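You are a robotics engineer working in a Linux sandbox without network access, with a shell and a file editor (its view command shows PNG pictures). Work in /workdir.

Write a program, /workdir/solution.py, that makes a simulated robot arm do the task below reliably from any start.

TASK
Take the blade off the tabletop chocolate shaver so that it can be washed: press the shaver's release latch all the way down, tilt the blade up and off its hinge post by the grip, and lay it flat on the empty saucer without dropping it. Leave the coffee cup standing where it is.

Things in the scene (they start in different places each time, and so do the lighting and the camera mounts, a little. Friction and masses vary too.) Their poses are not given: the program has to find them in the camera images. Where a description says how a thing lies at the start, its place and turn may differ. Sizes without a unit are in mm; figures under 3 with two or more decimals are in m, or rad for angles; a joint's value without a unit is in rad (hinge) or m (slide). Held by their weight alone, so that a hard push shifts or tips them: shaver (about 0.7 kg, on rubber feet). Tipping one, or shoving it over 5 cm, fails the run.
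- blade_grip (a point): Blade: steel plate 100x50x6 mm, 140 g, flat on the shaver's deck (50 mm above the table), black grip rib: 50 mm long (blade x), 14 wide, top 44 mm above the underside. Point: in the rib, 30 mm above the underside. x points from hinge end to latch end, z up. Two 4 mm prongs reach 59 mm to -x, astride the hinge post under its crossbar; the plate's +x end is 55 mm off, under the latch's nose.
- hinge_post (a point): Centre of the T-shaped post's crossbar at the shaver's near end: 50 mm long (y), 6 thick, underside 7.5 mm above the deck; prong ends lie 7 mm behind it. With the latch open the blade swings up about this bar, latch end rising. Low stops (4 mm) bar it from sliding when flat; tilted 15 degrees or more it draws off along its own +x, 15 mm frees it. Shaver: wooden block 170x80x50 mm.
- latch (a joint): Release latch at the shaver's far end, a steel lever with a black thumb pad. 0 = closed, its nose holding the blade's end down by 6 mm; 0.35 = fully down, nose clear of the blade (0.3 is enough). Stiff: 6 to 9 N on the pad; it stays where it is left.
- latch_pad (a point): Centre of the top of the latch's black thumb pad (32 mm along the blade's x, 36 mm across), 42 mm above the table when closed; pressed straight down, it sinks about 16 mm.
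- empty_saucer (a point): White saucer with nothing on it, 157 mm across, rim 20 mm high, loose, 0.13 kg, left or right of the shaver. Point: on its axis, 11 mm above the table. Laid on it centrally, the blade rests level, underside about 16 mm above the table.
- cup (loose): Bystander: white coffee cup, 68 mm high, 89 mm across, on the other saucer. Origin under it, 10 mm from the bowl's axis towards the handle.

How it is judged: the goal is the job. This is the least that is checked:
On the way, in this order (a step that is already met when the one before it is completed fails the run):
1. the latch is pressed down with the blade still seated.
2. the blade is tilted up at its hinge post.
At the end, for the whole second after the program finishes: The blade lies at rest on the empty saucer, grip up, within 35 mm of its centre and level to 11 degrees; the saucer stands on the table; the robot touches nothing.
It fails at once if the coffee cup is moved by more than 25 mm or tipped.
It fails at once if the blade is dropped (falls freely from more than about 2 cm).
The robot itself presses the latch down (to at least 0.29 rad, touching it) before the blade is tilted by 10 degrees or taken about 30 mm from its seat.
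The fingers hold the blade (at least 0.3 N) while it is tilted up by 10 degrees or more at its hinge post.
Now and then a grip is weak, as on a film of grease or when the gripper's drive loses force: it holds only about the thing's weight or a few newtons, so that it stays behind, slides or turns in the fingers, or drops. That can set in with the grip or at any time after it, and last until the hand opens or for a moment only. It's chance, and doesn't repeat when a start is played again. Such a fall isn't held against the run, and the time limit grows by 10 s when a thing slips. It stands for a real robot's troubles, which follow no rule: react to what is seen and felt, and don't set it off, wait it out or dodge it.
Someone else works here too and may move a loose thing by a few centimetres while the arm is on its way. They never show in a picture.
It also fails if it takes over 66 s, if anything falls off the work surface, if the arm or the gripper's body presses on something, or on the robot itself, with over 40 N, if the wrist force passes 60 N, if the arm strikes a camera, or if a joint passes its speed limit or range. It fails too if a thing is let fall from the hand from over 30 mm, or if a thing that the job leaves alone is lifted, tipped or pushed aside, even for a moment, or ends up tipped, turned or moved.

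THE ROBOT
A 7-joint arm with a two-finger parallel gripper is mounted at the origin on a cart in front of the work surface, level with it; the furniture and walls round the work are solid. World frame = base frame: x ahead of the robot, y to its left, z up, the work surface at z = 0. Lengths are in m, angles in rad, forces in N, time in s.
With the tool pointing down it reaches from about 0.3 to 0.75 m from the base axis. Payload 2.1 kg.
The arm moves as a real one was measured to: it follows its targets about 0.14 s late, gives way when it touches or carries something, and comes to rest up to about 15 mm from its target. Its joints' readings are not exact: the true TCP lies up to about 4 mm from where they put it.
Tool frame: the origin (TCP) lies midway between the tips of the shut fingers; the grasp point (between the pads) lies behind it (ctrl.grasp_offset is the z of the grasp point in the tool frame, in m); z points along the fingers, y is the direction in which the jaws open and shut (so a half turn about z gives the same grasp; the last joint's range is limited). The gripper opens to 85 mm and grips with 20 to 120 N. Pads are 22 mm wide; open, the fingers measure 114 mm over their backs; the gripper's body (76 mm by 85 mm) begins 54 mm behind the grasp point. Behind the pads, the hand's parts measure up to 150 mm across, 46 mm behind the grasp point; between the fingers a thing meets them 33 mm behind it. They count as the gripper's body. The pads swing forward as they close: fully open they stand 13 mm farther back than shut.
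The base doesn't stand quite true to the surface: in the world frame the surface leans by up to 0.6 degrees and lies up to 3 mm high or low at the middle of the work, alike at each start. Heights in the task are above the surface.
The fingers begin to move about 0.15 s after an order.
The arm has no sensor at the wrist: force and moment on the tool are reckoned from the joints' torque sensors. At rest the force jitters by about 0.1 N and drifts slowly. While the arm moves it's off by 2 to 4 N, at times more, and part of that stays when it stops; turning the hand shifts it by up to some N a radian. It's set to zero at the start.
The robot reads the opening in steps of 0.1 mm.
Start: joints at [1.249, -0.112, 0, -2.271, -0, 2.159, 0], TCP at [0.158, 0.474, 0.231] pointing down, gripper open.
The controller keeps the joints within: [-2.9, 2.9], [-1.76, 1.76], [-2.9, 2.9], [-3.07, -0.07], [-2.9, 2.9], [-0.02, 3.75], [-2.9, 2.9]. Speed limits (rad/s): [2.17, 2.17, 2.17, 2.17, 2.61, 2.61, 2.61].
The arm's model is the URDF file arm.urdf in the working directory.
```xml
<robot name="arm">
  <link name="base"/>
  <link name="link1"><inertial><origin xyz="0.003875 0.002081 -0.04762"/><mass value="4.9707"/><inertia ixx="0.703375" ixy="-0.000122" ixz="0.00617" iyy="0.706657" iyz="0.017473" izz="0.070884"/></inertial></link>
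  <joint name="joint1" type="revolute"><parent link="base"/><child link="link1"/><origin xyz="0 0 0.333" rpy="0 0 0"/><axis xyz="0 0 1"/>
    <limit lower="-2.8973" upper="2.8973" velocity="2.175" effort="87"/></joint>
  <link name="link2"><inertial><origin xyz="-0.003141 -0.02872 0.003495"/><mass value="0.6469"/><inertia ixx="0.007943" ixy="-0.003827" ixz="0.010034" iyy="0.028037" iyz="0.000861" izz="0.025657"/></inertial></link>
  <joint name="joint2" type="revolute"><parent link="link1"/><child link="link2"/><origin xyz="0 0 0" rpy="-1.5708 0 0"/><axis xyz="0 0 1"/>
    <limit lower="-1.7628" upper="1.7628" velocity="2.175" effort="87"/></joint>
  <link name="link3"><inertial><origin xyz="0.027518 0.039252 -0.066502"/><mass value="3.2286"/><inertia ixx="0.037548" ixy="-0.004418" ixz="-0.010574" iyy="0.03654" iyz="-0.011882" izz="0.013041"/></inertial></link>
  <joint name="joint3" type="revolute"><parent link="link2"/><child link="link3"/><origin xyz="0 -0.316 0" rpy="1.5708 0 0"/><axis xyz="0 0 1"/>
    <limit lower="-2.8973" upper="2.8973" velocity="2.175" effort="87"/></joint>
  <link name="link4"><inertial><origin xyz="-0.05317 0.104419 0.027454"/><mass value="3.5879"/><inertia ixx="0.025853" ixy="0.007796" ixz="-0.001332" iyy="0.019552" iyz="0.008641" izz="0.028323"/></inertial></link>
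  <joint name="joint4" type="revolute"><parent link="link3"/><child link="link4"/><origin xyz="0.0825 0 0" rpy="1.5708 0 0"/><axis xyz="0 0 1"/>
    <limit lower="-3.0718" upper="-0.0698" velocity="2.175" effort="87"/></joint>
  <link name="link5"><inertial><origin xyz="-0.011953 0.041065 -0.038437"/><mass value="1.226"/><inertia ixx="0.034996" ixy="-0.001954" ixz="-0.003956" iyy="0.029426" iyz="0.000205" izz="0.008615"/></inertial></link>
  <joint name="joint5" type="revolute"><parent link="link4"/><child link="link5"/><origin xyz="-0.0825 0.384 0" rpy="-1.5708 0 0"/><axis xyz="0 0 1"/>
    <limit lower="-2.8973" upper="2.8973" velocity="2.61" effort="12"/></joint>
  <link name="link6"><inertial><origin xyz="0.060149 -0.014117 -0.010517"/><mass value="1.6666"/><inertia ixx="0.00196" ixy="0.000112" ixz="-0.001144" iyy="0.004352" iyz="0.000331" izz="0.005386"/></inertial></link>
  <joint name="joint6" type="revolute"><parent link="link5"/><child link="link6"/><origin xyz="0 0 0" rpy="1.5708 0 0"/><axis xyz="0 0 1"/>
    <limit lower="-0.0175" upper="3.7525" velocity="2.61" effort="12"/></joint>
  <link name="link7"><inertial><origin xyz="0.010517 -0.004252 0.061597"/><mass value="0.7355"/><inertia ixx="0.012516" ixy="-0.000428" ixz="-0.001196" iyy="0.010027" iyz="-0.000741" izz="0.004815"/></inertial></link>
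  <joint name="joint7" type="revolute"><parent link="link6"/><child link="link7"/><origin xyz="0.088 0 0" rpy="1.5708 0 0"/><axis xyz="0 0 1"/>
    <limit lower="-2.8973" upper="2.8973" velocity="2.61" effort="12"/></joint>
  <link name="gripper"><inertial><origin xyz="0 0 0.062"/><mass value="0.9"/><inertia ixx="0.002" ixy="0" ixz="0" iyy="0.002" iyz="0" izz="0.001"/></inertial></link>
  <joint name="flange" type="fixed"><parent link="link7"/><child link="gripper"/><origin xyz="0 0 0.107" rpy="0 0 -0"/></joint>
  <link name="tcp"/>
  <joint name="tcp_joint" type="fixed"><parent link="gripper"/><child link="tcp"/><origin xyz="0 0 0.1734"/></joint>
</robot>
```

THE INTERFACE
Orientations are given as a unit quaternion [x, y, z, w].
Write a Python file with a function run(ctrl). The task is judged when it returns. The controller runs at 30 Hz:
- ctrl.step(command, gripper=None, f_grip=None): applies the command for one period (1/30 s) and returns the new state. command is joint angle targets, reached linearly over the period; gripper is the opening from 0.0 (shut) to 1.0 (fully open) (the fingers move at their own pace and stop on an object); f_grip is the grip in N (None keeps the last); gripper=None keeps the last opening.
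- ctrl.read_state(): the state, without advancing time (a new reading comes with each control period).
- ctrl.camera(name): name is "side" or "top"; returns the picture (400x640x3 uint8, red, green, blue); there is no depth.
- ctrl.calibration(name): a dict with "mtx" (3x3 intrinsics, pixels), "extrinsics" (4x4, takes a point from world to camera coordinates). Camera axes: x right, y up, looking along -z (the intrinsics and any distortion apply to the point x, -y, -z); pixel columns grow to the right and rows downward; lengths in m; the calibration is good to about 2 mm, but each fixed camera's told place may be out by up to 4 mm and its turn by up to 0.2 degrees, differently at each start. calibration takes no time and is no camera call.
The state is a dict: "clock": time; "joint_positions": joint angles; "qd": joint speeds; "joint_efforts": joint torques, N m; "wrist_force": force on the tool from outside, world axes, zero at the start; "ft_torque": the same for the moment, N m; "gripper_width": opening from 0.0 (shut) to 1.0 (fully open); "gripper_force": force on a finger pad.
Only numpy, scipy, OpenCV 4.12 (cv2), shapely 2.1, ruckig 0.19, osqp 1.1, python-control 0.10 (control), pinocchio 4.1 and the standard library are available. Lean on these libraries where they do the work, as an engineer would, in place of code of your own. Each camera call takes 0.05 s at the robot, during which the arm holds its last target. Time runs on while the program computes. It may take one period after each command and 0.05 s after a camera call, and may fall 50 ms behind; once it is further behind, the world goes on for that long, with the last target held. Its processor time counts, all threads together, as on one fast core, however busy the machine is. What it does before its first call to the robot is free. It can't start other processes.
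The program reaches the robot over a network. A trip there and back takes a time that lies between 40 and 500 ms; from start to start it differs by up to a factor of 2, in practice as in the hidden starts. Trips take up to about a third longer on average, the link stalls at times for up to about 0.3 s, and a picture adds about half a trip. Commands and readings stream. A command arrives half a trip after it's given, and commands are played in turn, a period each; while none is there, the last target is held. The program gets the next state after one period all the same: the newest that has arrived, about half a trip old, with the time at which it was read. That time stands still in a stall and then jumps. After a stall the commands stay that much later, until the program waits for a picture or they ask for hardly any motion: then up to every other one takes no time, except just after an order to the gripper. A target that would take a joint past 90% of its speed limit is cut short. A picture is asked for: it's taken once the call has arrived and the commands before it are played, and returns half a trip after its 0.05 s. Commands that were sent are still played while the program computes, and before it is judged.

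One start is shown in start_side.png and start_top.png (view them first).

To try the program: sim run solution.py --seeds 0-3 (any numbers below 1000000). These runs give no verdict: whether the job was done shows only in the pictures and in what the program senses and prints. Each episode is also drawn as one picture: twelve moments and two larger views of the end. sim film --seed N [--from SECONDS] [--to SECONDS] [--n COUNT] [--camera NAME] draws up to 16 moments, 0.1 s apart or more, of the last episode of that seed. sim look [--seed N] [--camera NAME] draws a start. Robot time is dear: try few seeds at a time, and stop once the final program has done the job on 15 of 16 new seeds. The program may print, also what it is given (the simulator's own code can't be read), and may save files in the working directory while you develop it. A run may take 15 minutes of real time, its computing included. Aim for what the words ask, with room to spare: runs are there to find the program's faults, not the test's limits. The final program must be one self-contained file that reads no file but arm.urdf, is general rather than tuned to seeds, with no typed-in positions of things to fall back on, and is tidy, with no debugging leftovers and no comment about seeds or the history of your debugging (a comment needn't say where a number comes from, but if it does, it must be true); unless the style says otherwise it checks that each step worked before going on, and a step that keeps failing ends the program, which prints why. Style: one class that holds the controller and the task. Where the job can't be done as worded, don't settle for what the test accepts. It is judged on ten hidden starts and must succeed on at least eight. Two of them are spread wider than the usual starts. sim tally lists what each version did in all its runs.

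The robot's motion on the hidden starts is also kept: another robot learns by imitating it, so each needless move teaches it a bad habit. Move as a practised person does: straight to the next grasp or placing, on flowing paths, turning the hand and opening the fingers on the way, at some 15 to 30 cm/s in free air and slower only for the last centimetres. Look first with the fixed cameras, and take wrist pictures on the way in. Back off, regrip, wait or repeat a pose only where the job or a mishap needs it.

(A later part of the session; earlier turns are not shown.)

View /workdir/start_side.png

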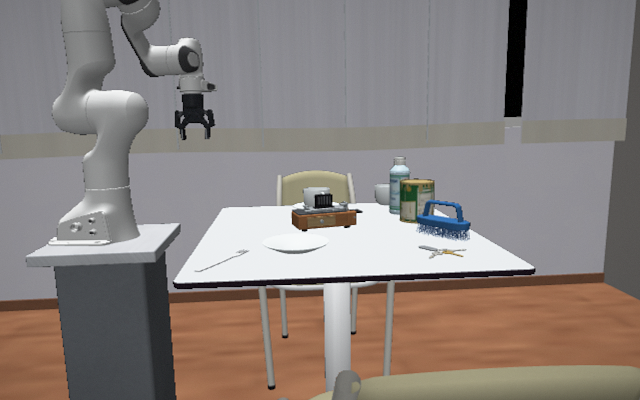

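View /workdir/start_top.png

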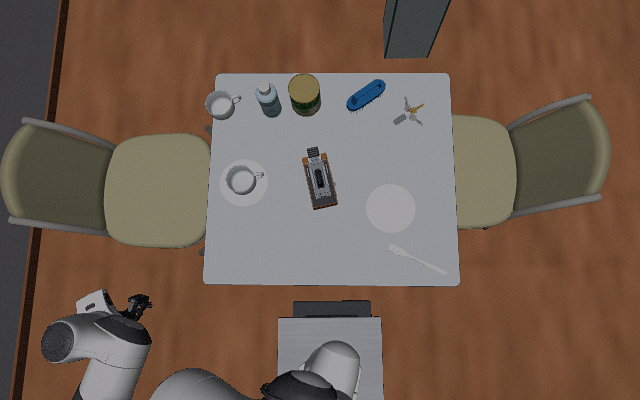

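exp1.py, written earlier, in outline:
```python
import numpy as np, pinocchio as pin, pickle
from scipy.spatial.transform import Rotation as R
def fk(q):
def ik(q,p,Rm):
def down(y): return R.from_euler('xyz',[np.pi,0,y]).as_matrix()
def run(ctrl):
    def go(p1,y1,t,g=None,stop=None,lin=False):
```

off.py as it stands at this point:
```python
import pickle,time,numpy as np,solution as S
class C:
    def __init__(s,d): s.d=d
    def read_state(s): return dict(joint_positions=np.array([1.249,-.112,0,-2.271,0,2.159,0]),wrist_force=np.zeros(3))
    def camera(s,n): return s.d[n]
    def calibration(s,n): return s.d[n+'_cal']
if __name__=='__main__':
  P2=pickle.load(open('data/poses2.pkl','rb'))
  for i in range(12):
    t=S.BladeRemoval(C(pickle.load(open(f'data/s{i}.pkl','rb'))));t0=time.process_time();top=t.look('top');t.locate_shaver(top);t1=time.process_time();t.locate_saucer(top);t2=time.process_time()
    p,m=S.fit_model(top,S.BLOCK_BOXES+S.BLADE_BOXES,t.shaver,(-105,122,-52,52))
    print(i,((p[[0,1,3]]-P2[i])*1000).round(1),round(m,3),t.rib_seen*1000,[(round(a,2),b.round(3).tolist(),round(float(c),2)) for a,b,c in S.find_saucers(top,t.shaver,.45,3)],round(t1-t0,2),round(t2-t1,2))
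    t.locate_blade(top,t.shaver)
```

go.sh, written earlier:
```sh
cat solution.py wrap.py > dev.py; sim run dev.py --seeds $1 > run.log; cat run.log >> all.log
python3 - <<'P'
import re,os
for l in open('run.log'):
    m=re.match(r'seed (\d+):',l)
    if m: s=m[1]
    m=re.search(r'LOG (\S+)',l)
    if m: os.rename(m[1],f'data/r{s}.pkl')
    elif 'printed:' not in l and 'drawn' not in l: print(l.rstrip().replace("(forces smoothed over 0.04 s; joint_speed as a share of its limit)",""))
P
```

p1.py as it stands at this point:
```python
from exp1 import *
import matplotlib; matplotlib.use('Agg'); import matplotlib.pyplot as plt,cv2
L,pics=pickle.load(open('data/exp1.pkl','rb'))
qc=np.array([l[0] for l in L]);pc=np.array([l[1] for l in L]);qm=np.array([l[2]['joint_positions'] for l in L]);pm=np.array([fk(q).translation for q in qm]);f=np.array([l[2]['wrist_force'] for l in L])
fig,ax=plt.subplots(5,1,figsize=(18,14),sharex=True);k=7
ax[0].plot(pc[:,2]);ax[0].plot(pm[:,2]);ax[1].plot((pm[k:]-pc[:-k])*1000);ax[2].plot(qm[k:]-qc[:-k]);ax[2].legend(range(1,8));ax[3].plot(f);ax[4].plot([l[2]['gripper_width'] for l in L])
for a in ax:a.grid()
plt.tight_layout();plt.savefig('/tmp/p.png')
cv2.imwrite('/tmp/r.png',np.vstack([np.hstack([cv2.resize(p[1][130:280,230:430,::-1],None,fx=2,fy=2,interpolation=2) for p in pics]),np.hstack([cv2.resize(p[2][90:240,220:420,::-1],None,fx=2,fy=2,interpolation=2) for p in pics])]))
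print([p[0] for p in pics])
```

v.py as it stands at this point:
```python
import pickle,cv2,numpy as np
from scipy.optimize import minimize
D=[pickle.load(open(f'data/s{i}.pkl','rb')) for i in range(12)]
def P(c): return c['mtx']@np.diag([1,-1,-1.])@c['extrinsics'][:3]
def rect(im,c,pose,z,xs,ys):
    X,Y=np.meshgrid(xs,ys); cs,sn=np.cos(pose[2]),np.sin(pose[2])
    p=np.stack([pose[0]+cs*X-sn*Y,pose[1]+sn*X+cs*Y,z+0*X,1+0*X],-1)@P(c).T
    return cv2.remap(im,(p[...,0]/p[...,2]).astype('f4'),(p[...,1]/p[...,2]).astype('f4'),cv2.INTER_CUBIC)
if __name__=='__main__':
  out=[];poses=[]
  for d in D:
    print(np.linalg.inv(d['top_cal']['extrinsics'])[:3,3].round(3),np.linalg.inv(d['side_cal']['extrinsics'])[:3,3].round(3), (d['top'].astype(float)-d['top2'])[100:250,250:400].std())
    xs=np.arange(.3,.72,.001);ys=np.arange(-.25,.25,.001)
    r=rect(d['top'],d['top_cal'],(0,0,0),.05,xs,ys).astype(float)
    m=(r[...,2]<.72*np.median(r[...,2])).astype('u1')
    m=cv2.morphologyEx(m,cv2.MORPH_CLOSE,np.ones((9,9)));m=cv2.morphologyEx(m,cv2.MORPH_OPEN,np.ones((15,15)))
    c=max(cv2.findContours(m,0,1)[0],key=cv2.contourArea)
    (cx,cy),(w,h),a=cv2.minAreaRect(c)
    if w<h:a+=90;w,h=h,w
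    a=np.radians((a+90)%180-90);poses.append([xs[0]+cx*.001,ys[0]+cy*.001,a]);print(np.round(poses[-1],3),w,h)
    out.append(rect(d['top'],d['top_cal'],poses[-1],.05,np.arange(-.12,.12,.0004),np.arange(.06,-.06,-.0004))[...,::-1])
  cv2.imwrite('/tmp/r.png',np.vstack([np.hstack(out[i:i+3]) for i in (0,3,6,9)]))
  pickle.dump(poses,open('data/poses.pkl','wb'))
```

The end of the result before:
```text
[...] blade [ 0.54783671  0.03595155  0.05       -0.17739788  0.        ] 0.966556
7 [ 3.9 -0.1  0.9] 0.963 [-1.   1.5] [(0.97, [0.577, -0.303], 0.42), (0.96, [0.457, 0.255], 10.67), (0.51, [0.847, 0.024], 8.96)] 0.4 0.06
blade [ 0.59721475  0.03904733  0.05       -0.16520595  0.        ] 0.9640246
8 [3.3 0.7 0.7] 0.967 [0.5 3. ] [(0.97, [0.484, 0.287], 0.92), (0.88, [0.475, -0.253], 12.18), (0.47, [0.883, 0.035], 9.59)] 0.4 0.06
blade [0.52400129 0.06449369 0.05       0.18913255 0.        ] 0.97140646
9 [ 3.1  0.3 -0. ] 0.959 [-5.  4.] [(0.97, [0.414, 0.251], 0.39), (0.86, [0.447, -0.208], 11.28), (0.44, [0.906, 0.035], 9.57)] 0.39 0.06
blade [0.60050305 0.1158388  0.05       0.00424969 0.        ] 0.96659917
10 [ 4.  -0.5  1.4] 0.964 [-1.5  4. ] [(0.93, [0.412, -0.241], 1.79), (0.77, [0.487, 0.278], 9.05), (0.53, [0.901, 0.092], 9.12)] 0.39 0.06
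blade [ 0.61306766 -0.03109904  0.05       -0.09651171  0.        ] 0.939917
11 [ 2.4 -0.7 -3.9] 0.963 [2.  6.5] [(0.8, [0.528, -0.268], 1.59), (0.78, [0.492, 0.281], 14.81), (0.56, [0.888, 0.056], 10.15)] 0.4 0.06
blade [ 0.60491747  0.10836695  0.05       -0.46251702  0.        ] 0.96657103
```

```bash
cd /workdir; sed -i 's/((79, 111,/((81, 113,/; s/((58, 83,/((60, 85,/; s/((-87, 58,/((-85, 60,/; s/((-85, 57,/((-83, 59,/' solution.py; bash go.sh 0-3; cat > p2.py <<'E'
import sys,pickle,numpy as np,cv2,solution as S
from exp1 import fk
import matplotlib; matplotlib.use('Agg'); import matplotlib.pyplot as plt
seeds=sys.argv[1:]
fig,axs=plt.subplots(5,len(seeds),figsize=(19,13),sharex='col',squeeze=False)
rows=[]
for j,sd in enumerate(seeds):
    L,pics,info=pickle.load(open(f'data/r{sd}.pkl','rb'));ax=axs[:,j]
    ref=np.array([l[1] for l in L]);st=[l[2] for l in L];T=[fk(s['joint_positions']) for s in st];pm=np.array([t.translation for t in T]);k=3
    t=np.array([s['clock'] for s in st])
    ax[0].plot(t,ref[:,2]);ax[0].plot(t,pm[:,2]);ax[0].plot(t[1:],np.linalg.norm(np.diff(pm,axis=0),axis=1)/np.maximum(np.diff(t),1/30));ax[0].set_title(sd)
    ax[1].plot(t[k:],(pm[k:]-ref[:-k,:3])*1000);ax[1].set_ylim(-15,25)
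    ax[2].plot(t,np.degrees(ref[:,4]));ax[2].plot(t,[np.degrees(np.arcsin(x.rotation[2,0])) for x in T]);ax[2].plot(t,[np.degrees(np.arcsin(x.rotation[2,1])) for x in T]);ax[2].plot(t[k:],np.degrees(np.array([np.arctan2(x.rotation[1,0],x.rotation[0,0]) for x in T])[k:]-ref[:-k,3]))
    ax[3].plot(t,[s['wrist_force'] for s in st]);ax[4].plot(t,[s['gripper_width']*85 for s in st]);ax[4].plot(t,[s['gripper_force'] for s in st])
    for a in ax:a.grid()
plt.tight_layout();plt.savefig('/tmp/p.png')
E
python3 p2.py 0 1; ls pics
```

View /tmp/p.png

```text
seed 0: ran (39.35 s, 0.85 s of it while the program computed)
  peaks : {'wrist_N': 36.92, 'joint_speed': 0.53}
    shaver [ 0.6151  0.0443  0.05   -0.0821  0.    ] saucer [0.4831 0.2513]
    press 0.044275667001413166 0.016394661038866054 -0.28603138592381266 6.166499891589563 9.77943438395524 True
    grasp 0.01303665105386417 59.2123818397522 [ 0.0003  0.0003  0.0004 -0.004   0.0005]
    lay [ 0.0152 -0.002   0.0496 -0.0063  0.0342] -0.012000000000000004
    blade [ 0.50860662  0.23027918  0.016      -0.10247049  0.        ] 0.95632917
    saucer [0.4831 0.2573]
    the blade is not on the saucer's middle; taking it again
    grasp 0.013271545667447307 67.89601291297004 [ 0.0169 -0.0001  0.0386 -0.0122  0.0512]
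    lay [ 0.0158  0.0059  0.0318 -0.0087  0.0518] -0.012000000000000004
    blade [ 0.32810641  0.41168132  0.         -0.04866162  0.        ] 0.78810906
    saucer [0.5671 0.2093]
    the blade is not on the saucer's middle; taking it again
    grasp 0.0007046838407494145 0.0 [-0.0012 -0.0008  0.0016 -0.0058  0.0007]
    blade [ 0.52866289  0.19893098  0.016      -0.59839816  0.        ] 0.77547157
    saucer [0.4501 0.2123]
    the blade is not on the saucer's middle; taking it again
    grasp 0.004228103044496488 63.77671480178833 [ 0.0036 -0.0005  0.0077 -0.001   0.0043]
    blade [0.36862252 0.41106389 0.         0.00803439 0.        ] 0.76285875
    saucer [0.4411 0.2993]
    the blade is not on the saucer's middle; taking it again
    stopped: the blade could not be brought to the saucer
seed 1: ran (21.13 s, 0.47 s of it while the program computed)
  peaks : {'wrist_N': 38.38, 'joint_speed': 0.55}
    shaver [0.4811 0.1547 0.05   0.5181 0.    ] saucer [ 0.4181 -0.2293]
    press 0.04665598024050416 0.018354456935607555 -2.1360372051780665 5.753785770144538 10.811871419522651 True
    grasp 0.012919203747072599 59.375267028808594 [ 0.0009  0.0013  0.0006 -0.0046  0.0028]
    lay [ 0.0121 -0.0058  0.0442  0.0022  0.0223] -0.012000000000000004
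    blade [ 0.35152408 -0.10713522  0.          0.64711429  0.        ] 0.7848647
    saucer [ 0.4271 -0.2473]
    the blade is not on the saucer's middle; taking it again
    grasp 0.0009395784543325526 0.8725147853692761 [0.012  0.0022 0.0085 0.0093 0.0206]
    blade [ 0.33789331 -0.27116744  0.          0.14401147  0.        ] 0.561018
    stopped: the blade is not to be seen lying grip up
seed 2: ran (18.28 s, 0.33 s of it while the program computed)
  peaks : {'wrist_N': 29.1, 'joint_speed': 0.51}; upsets: ['saucer_empty was moved 19 mm at 11.2 s']
    shaver [ 0.5821 -0.0093  0.05   -0.2696  0.    ] saucer [0.6151 0.3057]
    press 0.04271790805794018 0.016581968171591355 0.17913080011767518 7.939166445891041 11.27337558683943 True
    grasp 0.01303665105386417 59.47762191295624 [ 0.001  -0.0003 -0.0004 -0.0051 -0.0005]
    lay [ 0.001   0.0082  0.046  -0.0095  0.0006] -0.012000000000000004
    blade [ 0.62601126  0.30697098  0.016      -0.37218949  0.        ] 0.89882225
    saucer [0.6331 0.3087]
    done: the blade lies 7 mm from the saucer's centre
seed 3: ran (17.37 s, 0.41 s of it while the program computed)
  peaks : {'wrist_N': 24.35, 'joint_speed': 0.48}; upsets: ['saucer_empty was moved 25 mm at 1.8 s']
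    shaver [ 0.5957  0.061   0.05   -0.0856  0.    ] saucer [0.5867 0.304 ]
    press 0.04250919385355262 0.01518414946144614 -0.8545728881764628 4.898082220812809 8.837293161077788 True
    grasp 0.01303665105386417 60.51263093948364 [ 0.0006  0.0015  0.0006 -0.0036  0.0001]
    lay [ 0.0098  0.0047  0.0369 -0.0087  0.0295] -0.012000000000000004
    blade [ 0.55576408  0.3388427   0.016      -0.59031339  0.        ] 0.9816574
    saucer [0.5747 0.328 ]
    done: the blade lies 22 mm from the saucer's centre
4 run
film_15_7.png
film_19_0.png
film_19_1.png
film_19_2.png
film_19_3.png
look_1.png
look_2.png
```

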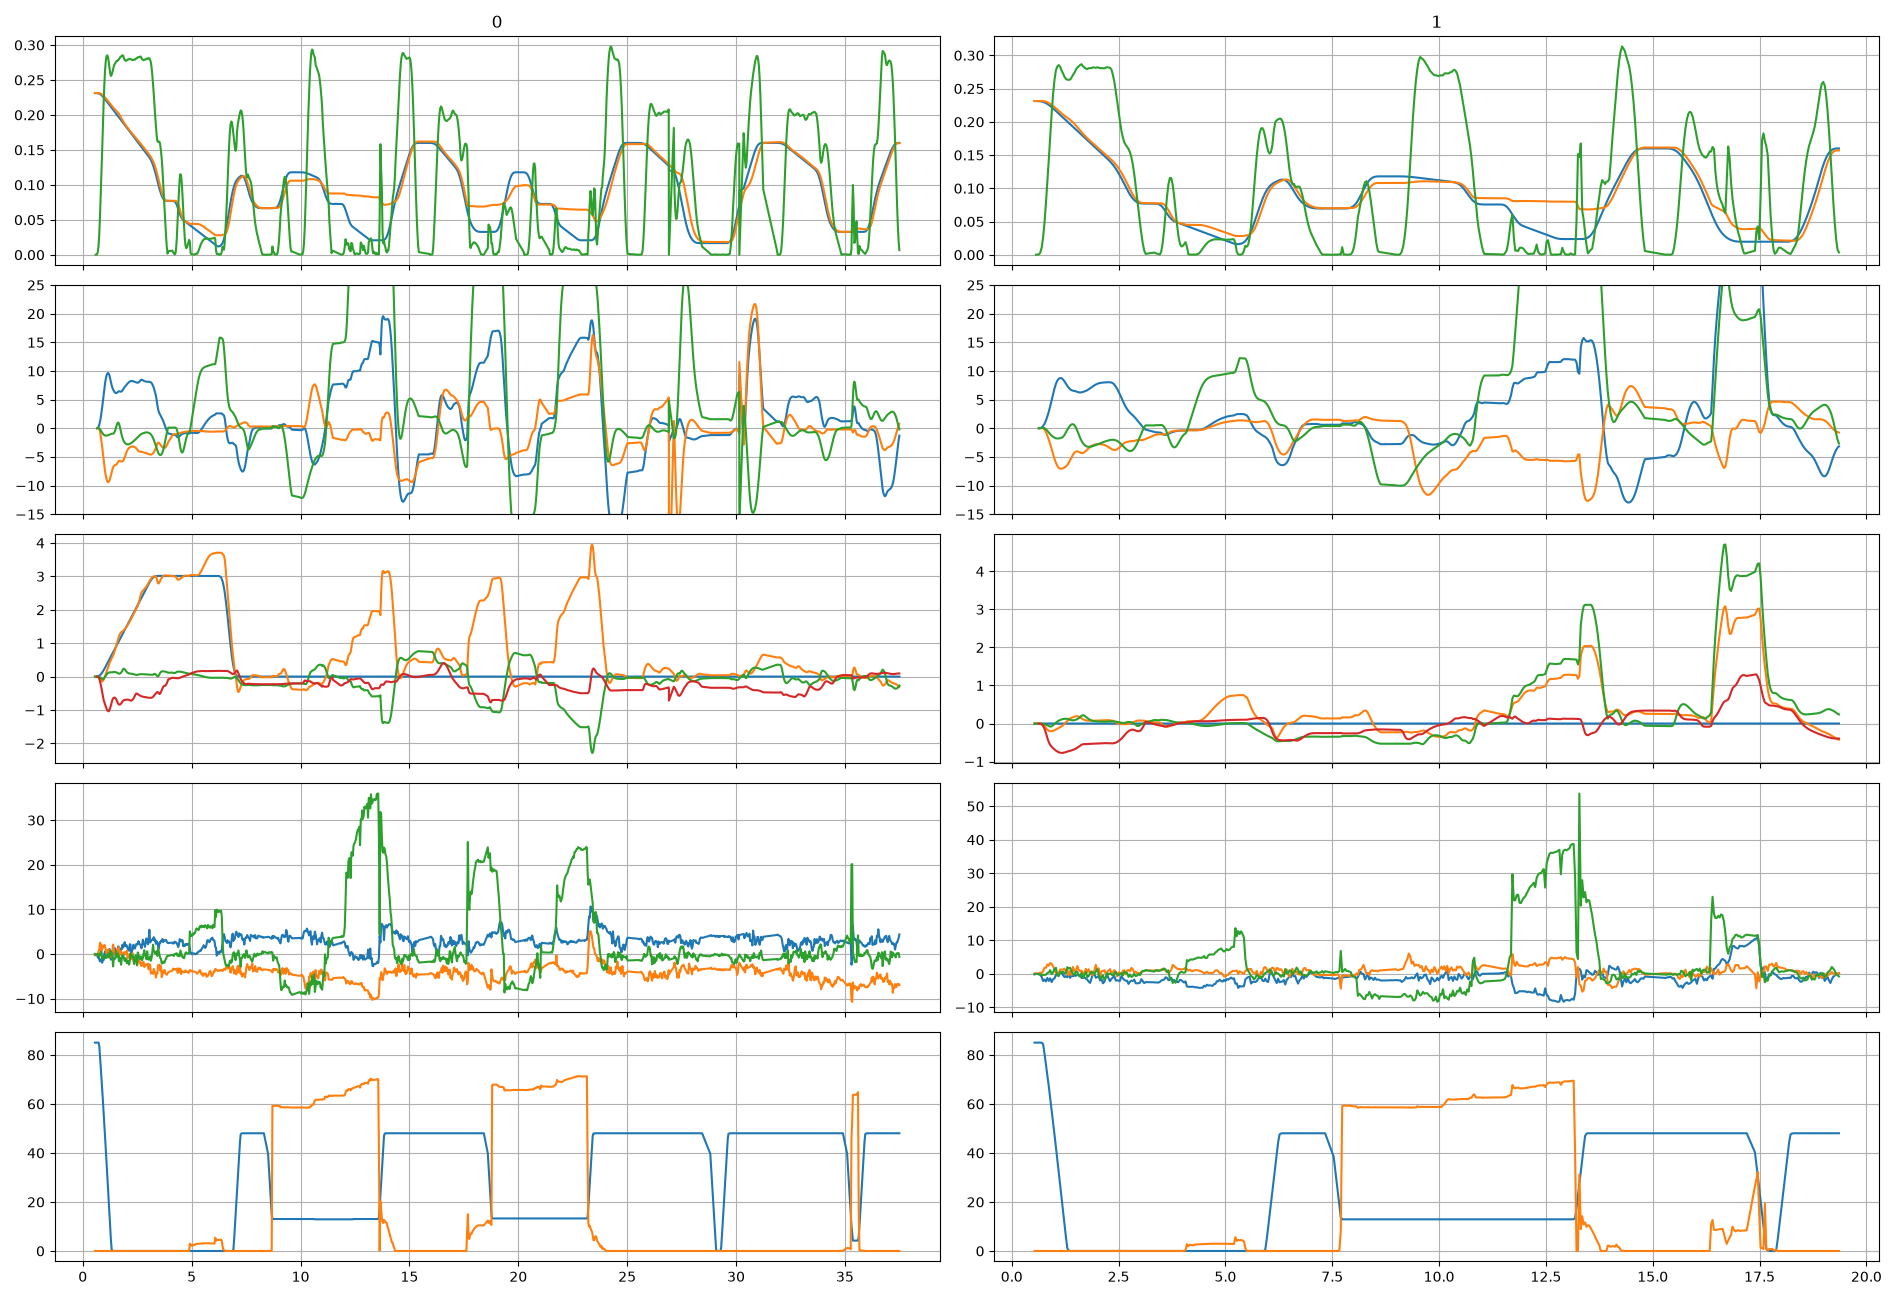

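```bash
cd /workdir; cat > pv.py <<'E'
import sys,pickle,numpy as np,cv2,solution as S
from off import C
def views(sd):
    L,pics,info=pickle.load(open(f'data/r{sd}.pkl','rb'));out=[]
    for k,n,im,cal,q,st in pics:
        c=C({n:im,n+'_cal':cal});t=S.BladeRemoval(c);t.q=q;c.read_state=lambda:st;v=t.look(n);v.update(name=n,k=k,t=st['clock'],hand=t.hand());out.append(v)
    return L,out,info
if __name__=='__main__':
  rows=[]
  for sd in sys.argv[1:]:
    L,V,info=views(sd)
    for n in('top','side'):
        r=[]
        for v in [v for v in V if v['name']==n][:6]:
            im=v['image'].astype('u1')[...,::-1].copy()
            if n=='top':
                cv2.drawContours(im,cv2.findContours((v['free']==0).astype('u1'),0,1)[0],-1,(0,0,255),1);im=im[70:290,180:490]
            else: im=cv2.resize(im[135:275,235:432],(310,220),interpolation=2)
            im=im.copy();cv2.putText(im,f"{sd} t={v['t']:.1f}",(3,14),0,.5,(0,255,255));r.append(im)
        rows.append(np.hstack(r+[r[0]*0]*(6-len(r))))
  cv2.imwrite('/tmp/r.png',np.vstack(rows))
E
python3 pv.py 2 3; python3 - <<'E'
from pv import *
from exp1 import fk
for sd,t0,s in((2,11.2,[.615,.306,.011]),(3,1.8,[.587,.304,.011])):
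    L,V,i=views(sd)
    for l in L:
        if abs(l[2]['clock']-t0)<.2: p=fk(l[2]['joint_positions']).translation;print(sd,round(l[2]['clock'],2),p.round(3),np.linalg.norm(p-s).round(3),np.linalg.norm((p-s)[:2]).round(3))
E
```

View /tmp/r.png

```text
2 11.03 [0.593 0.08  0.107] 0.246 0.227
2 11.06 [0.594 0.089 0.106] 0.238 0.218
2 11.09 [0.595 0.098 0.106] 0.23 0.209
2 11.12 [0.596 0.107 0.106] 0.221 0.2
2 11.16 [0.598 0.116 0.105] 0.213 0.191
2 11.19 [0.599 0.125 0.105] 0.205 0.182
2 11.22 [0.6   0.134 0.105] 0.197 0.173
2 11.26 [0.601 0.142 0.105] 0.189 0.164
2 11.29 [0.602 0.151 0.104] 0.181 0.155
2 11.32 [0.603 0.161 0.104] 0.173 0.146
2 11.36 [0.604 0.17  0.104] 0.165 0.137
2 11.39 [0.605 0.179 0.104] 0.158 0.127
3 1.6 [0.306 0.357 0.205] 0.345 0.286
3 1.62 [0.312 0.353 0.204] 0.34 0.28
3 1.67 [0.321 0.346 0.202] 0.33 0.269
3 1.69 [0.326 0.342 0.2  ] 0.324 0.263
3 1.73 [0.334 0.336 0.198] 0.317 0.255
3 1.76 [0.341 0.33  0.196] 0.309 0.248
3 1.8 [0.35  0.323 0.194] 0.3 0.238
3 1.83 [0.358 0.317 0.192] 0.293 0.23
3 1.86 [0.363 0.313 0.191] 0.287 0.224
3 1.89 [0.371 0.307 0.189] 0.28 0.216
3 1.93 [0.378 0.302 0.187] 0.273 0.209
3 1.96 [0.386 0.297 0.186] 0.267 0.201
3 1.99 [0.393 0.291 0.184] 0.26 0.194
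```

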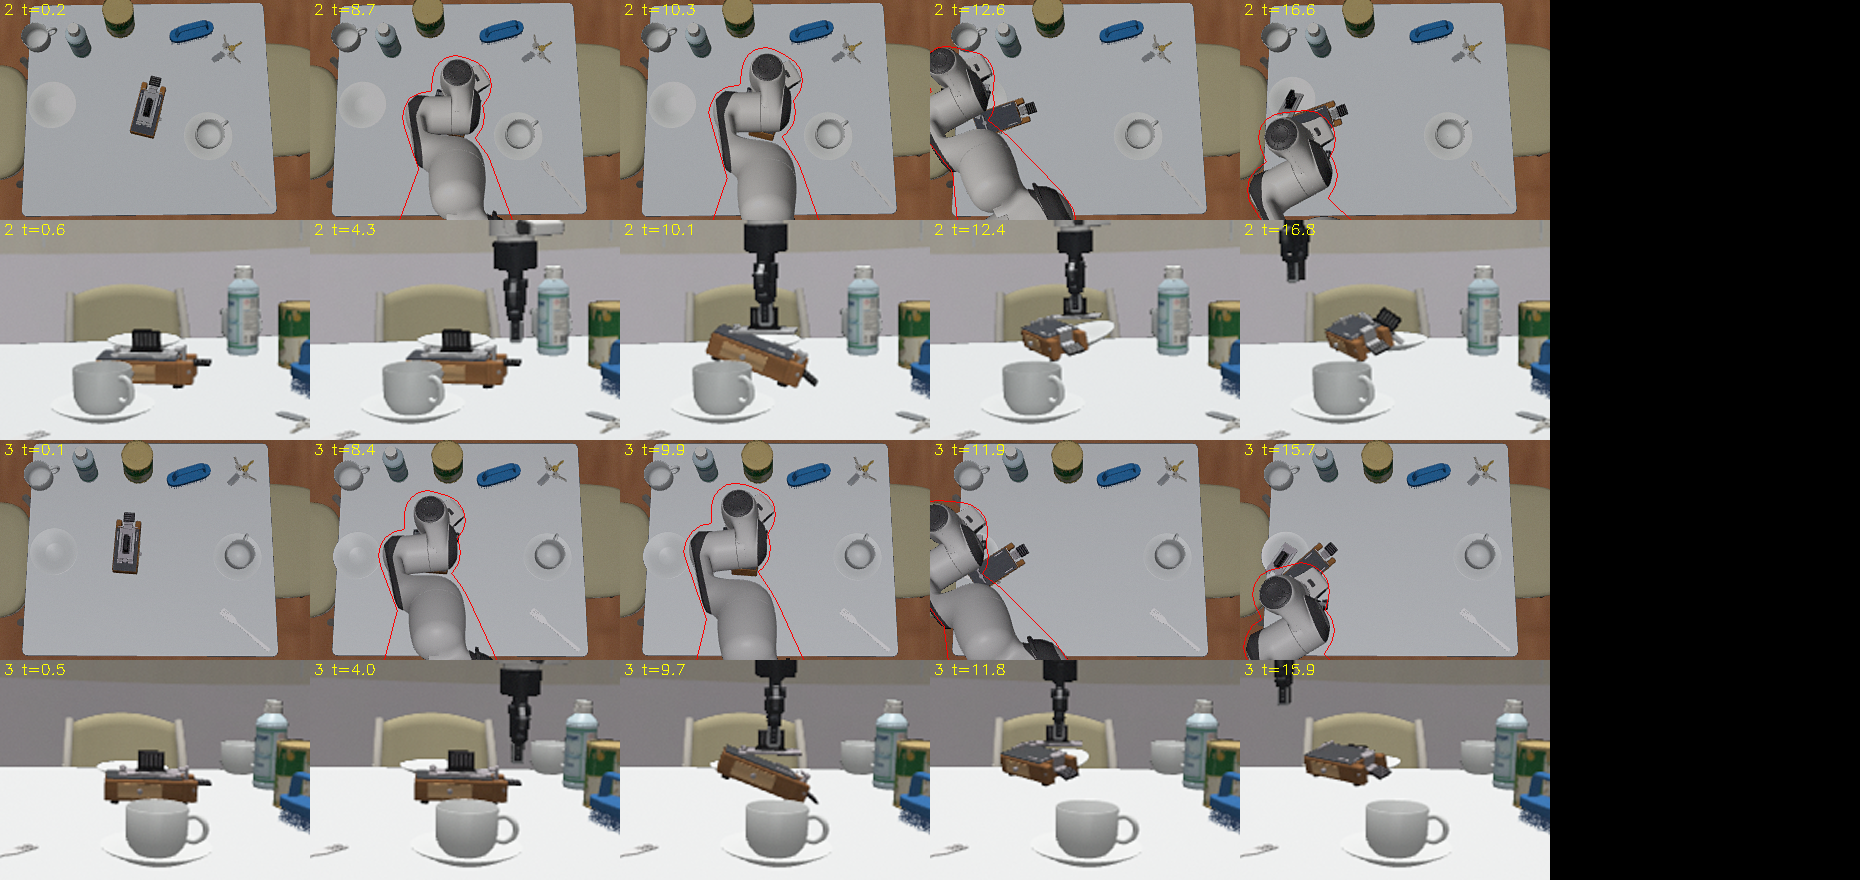

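```bash
cd /workdir; cat > vis.py <<'E'
from off import *
a=np.linspace(0,6.283,60)
for i in range(12):
    t=S.BladeRemoval(C(pickle.load(open(f'data/s{i}.pkl','rb'))));top=t.look('top');t.locate_shaver(top);t.locate_saucer(top)
    rim=S.project(top,np.c_[t.saucer+.0785*np.c_[np.cos(a),np.sin(a)],a*0+.02]).astype(int)
    d=t.shaver[:2]-t.saucer;D=np.linalg.norm(d);s=f'{i} {t.saucer.round(2)} D={D:.2f} '
    for pitch in(0,.35):
        for r in(D,.16,.13,.1,.07,.04,0):
            p=np.r_[t.saucer+d/D*r,.11,t.shaver[3],pitch];p0=t.pose
            for u in np.linspace(0,1,30): t.q=t.solve(t.q,p0+(p-p0)*u)
            t.pose=p;s+=f"{t.look('top')['free'][rim[:,1],rim[:,0]].mean():.2f} "
        s+=' | '
    print(s)
E
python3 vis.py
```

```text
0 [0.48 0.25] D=0.25 0.63 0.28 0.00 0.00 0.00 0.00 0.27  | 0.75 0.48 0.40 0.28 0.00 0.00 0.40  | 
1 [ 0.42 -0.23] D=0.39 1.00 0.75 0.58 0.42 0.23 0.00 0.00  | 1.00 0.53 0.30 0.00 0.00 0.15 0.33  | 
2 [0.62 0.31] D=0.32 1.00 0.43 0.18 0.00 0.00 0.05 0.35  | 1.00 0.60 0.40 0.10 0.00 0.20 0.43  | 
3 [0.59 0.3 ] D=0.24 0.70 0.45 0.10 0.00 0.00 0.00 0.38  | 1.00 0.67 0.52 0.23 0.00 0.12 0.40  | 
4 [ 0.57 -0.23] D=0.19 0.88 0.68 0.53 0.38 0.23 0.00 0.00  | 1.00 0.82 0.68 0.57 0.42 0.00 0.25  | 
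5 [0.58 0.25] D=0.29 1.00 0.53 0.28 0.05 0.00 0.00 0.30  | 1.00 0.62 0.45 0.13 0.00 0.15 0.42  | 
6 [0.57 0.26] D=0.23 0.72 0.43 0.23 0.05 0.00 0.00 0.37  | 1.00 0.67 0.52 0.32 0.07 0.15 0.38  | 
7 [ 0.58 -0.3 ] D=0.34 1.00 0.67 0.52 0.40 0.20 0.00 0.00  | 1.00 0.68 0.53 0.35 0.00 0.00 0.17  | 
8 [0.48 0.29] D=0.23 0.67 0.52 0.25 0.05 0.00 0.00 0.35  | 1.00 0.80 0.65 0.52 0.28 0.00 0.33  | 
9 [0.41 0.25] D=0.23 0.32 0.08 0.00 0.00 0.00 0.00 0.27  | 0.47 0.32 0.20 0.07 0.00 0.03 0.42  | 
10 [ 0.41 -0.24] D=0.29 1.00 0.62 0.48 0.40 0.28 0.00 0.03  | 1.00 0.58 0.47 0.32 0.00 0.00 0.30  | 
11 [ 0.53 -0.27] D=0.38 1.00 0.75 0.57 0.45 0.32 0.00 0.00  | 1.00 0.80 0.67 0.50 0.32 0.00 0.27  |
```

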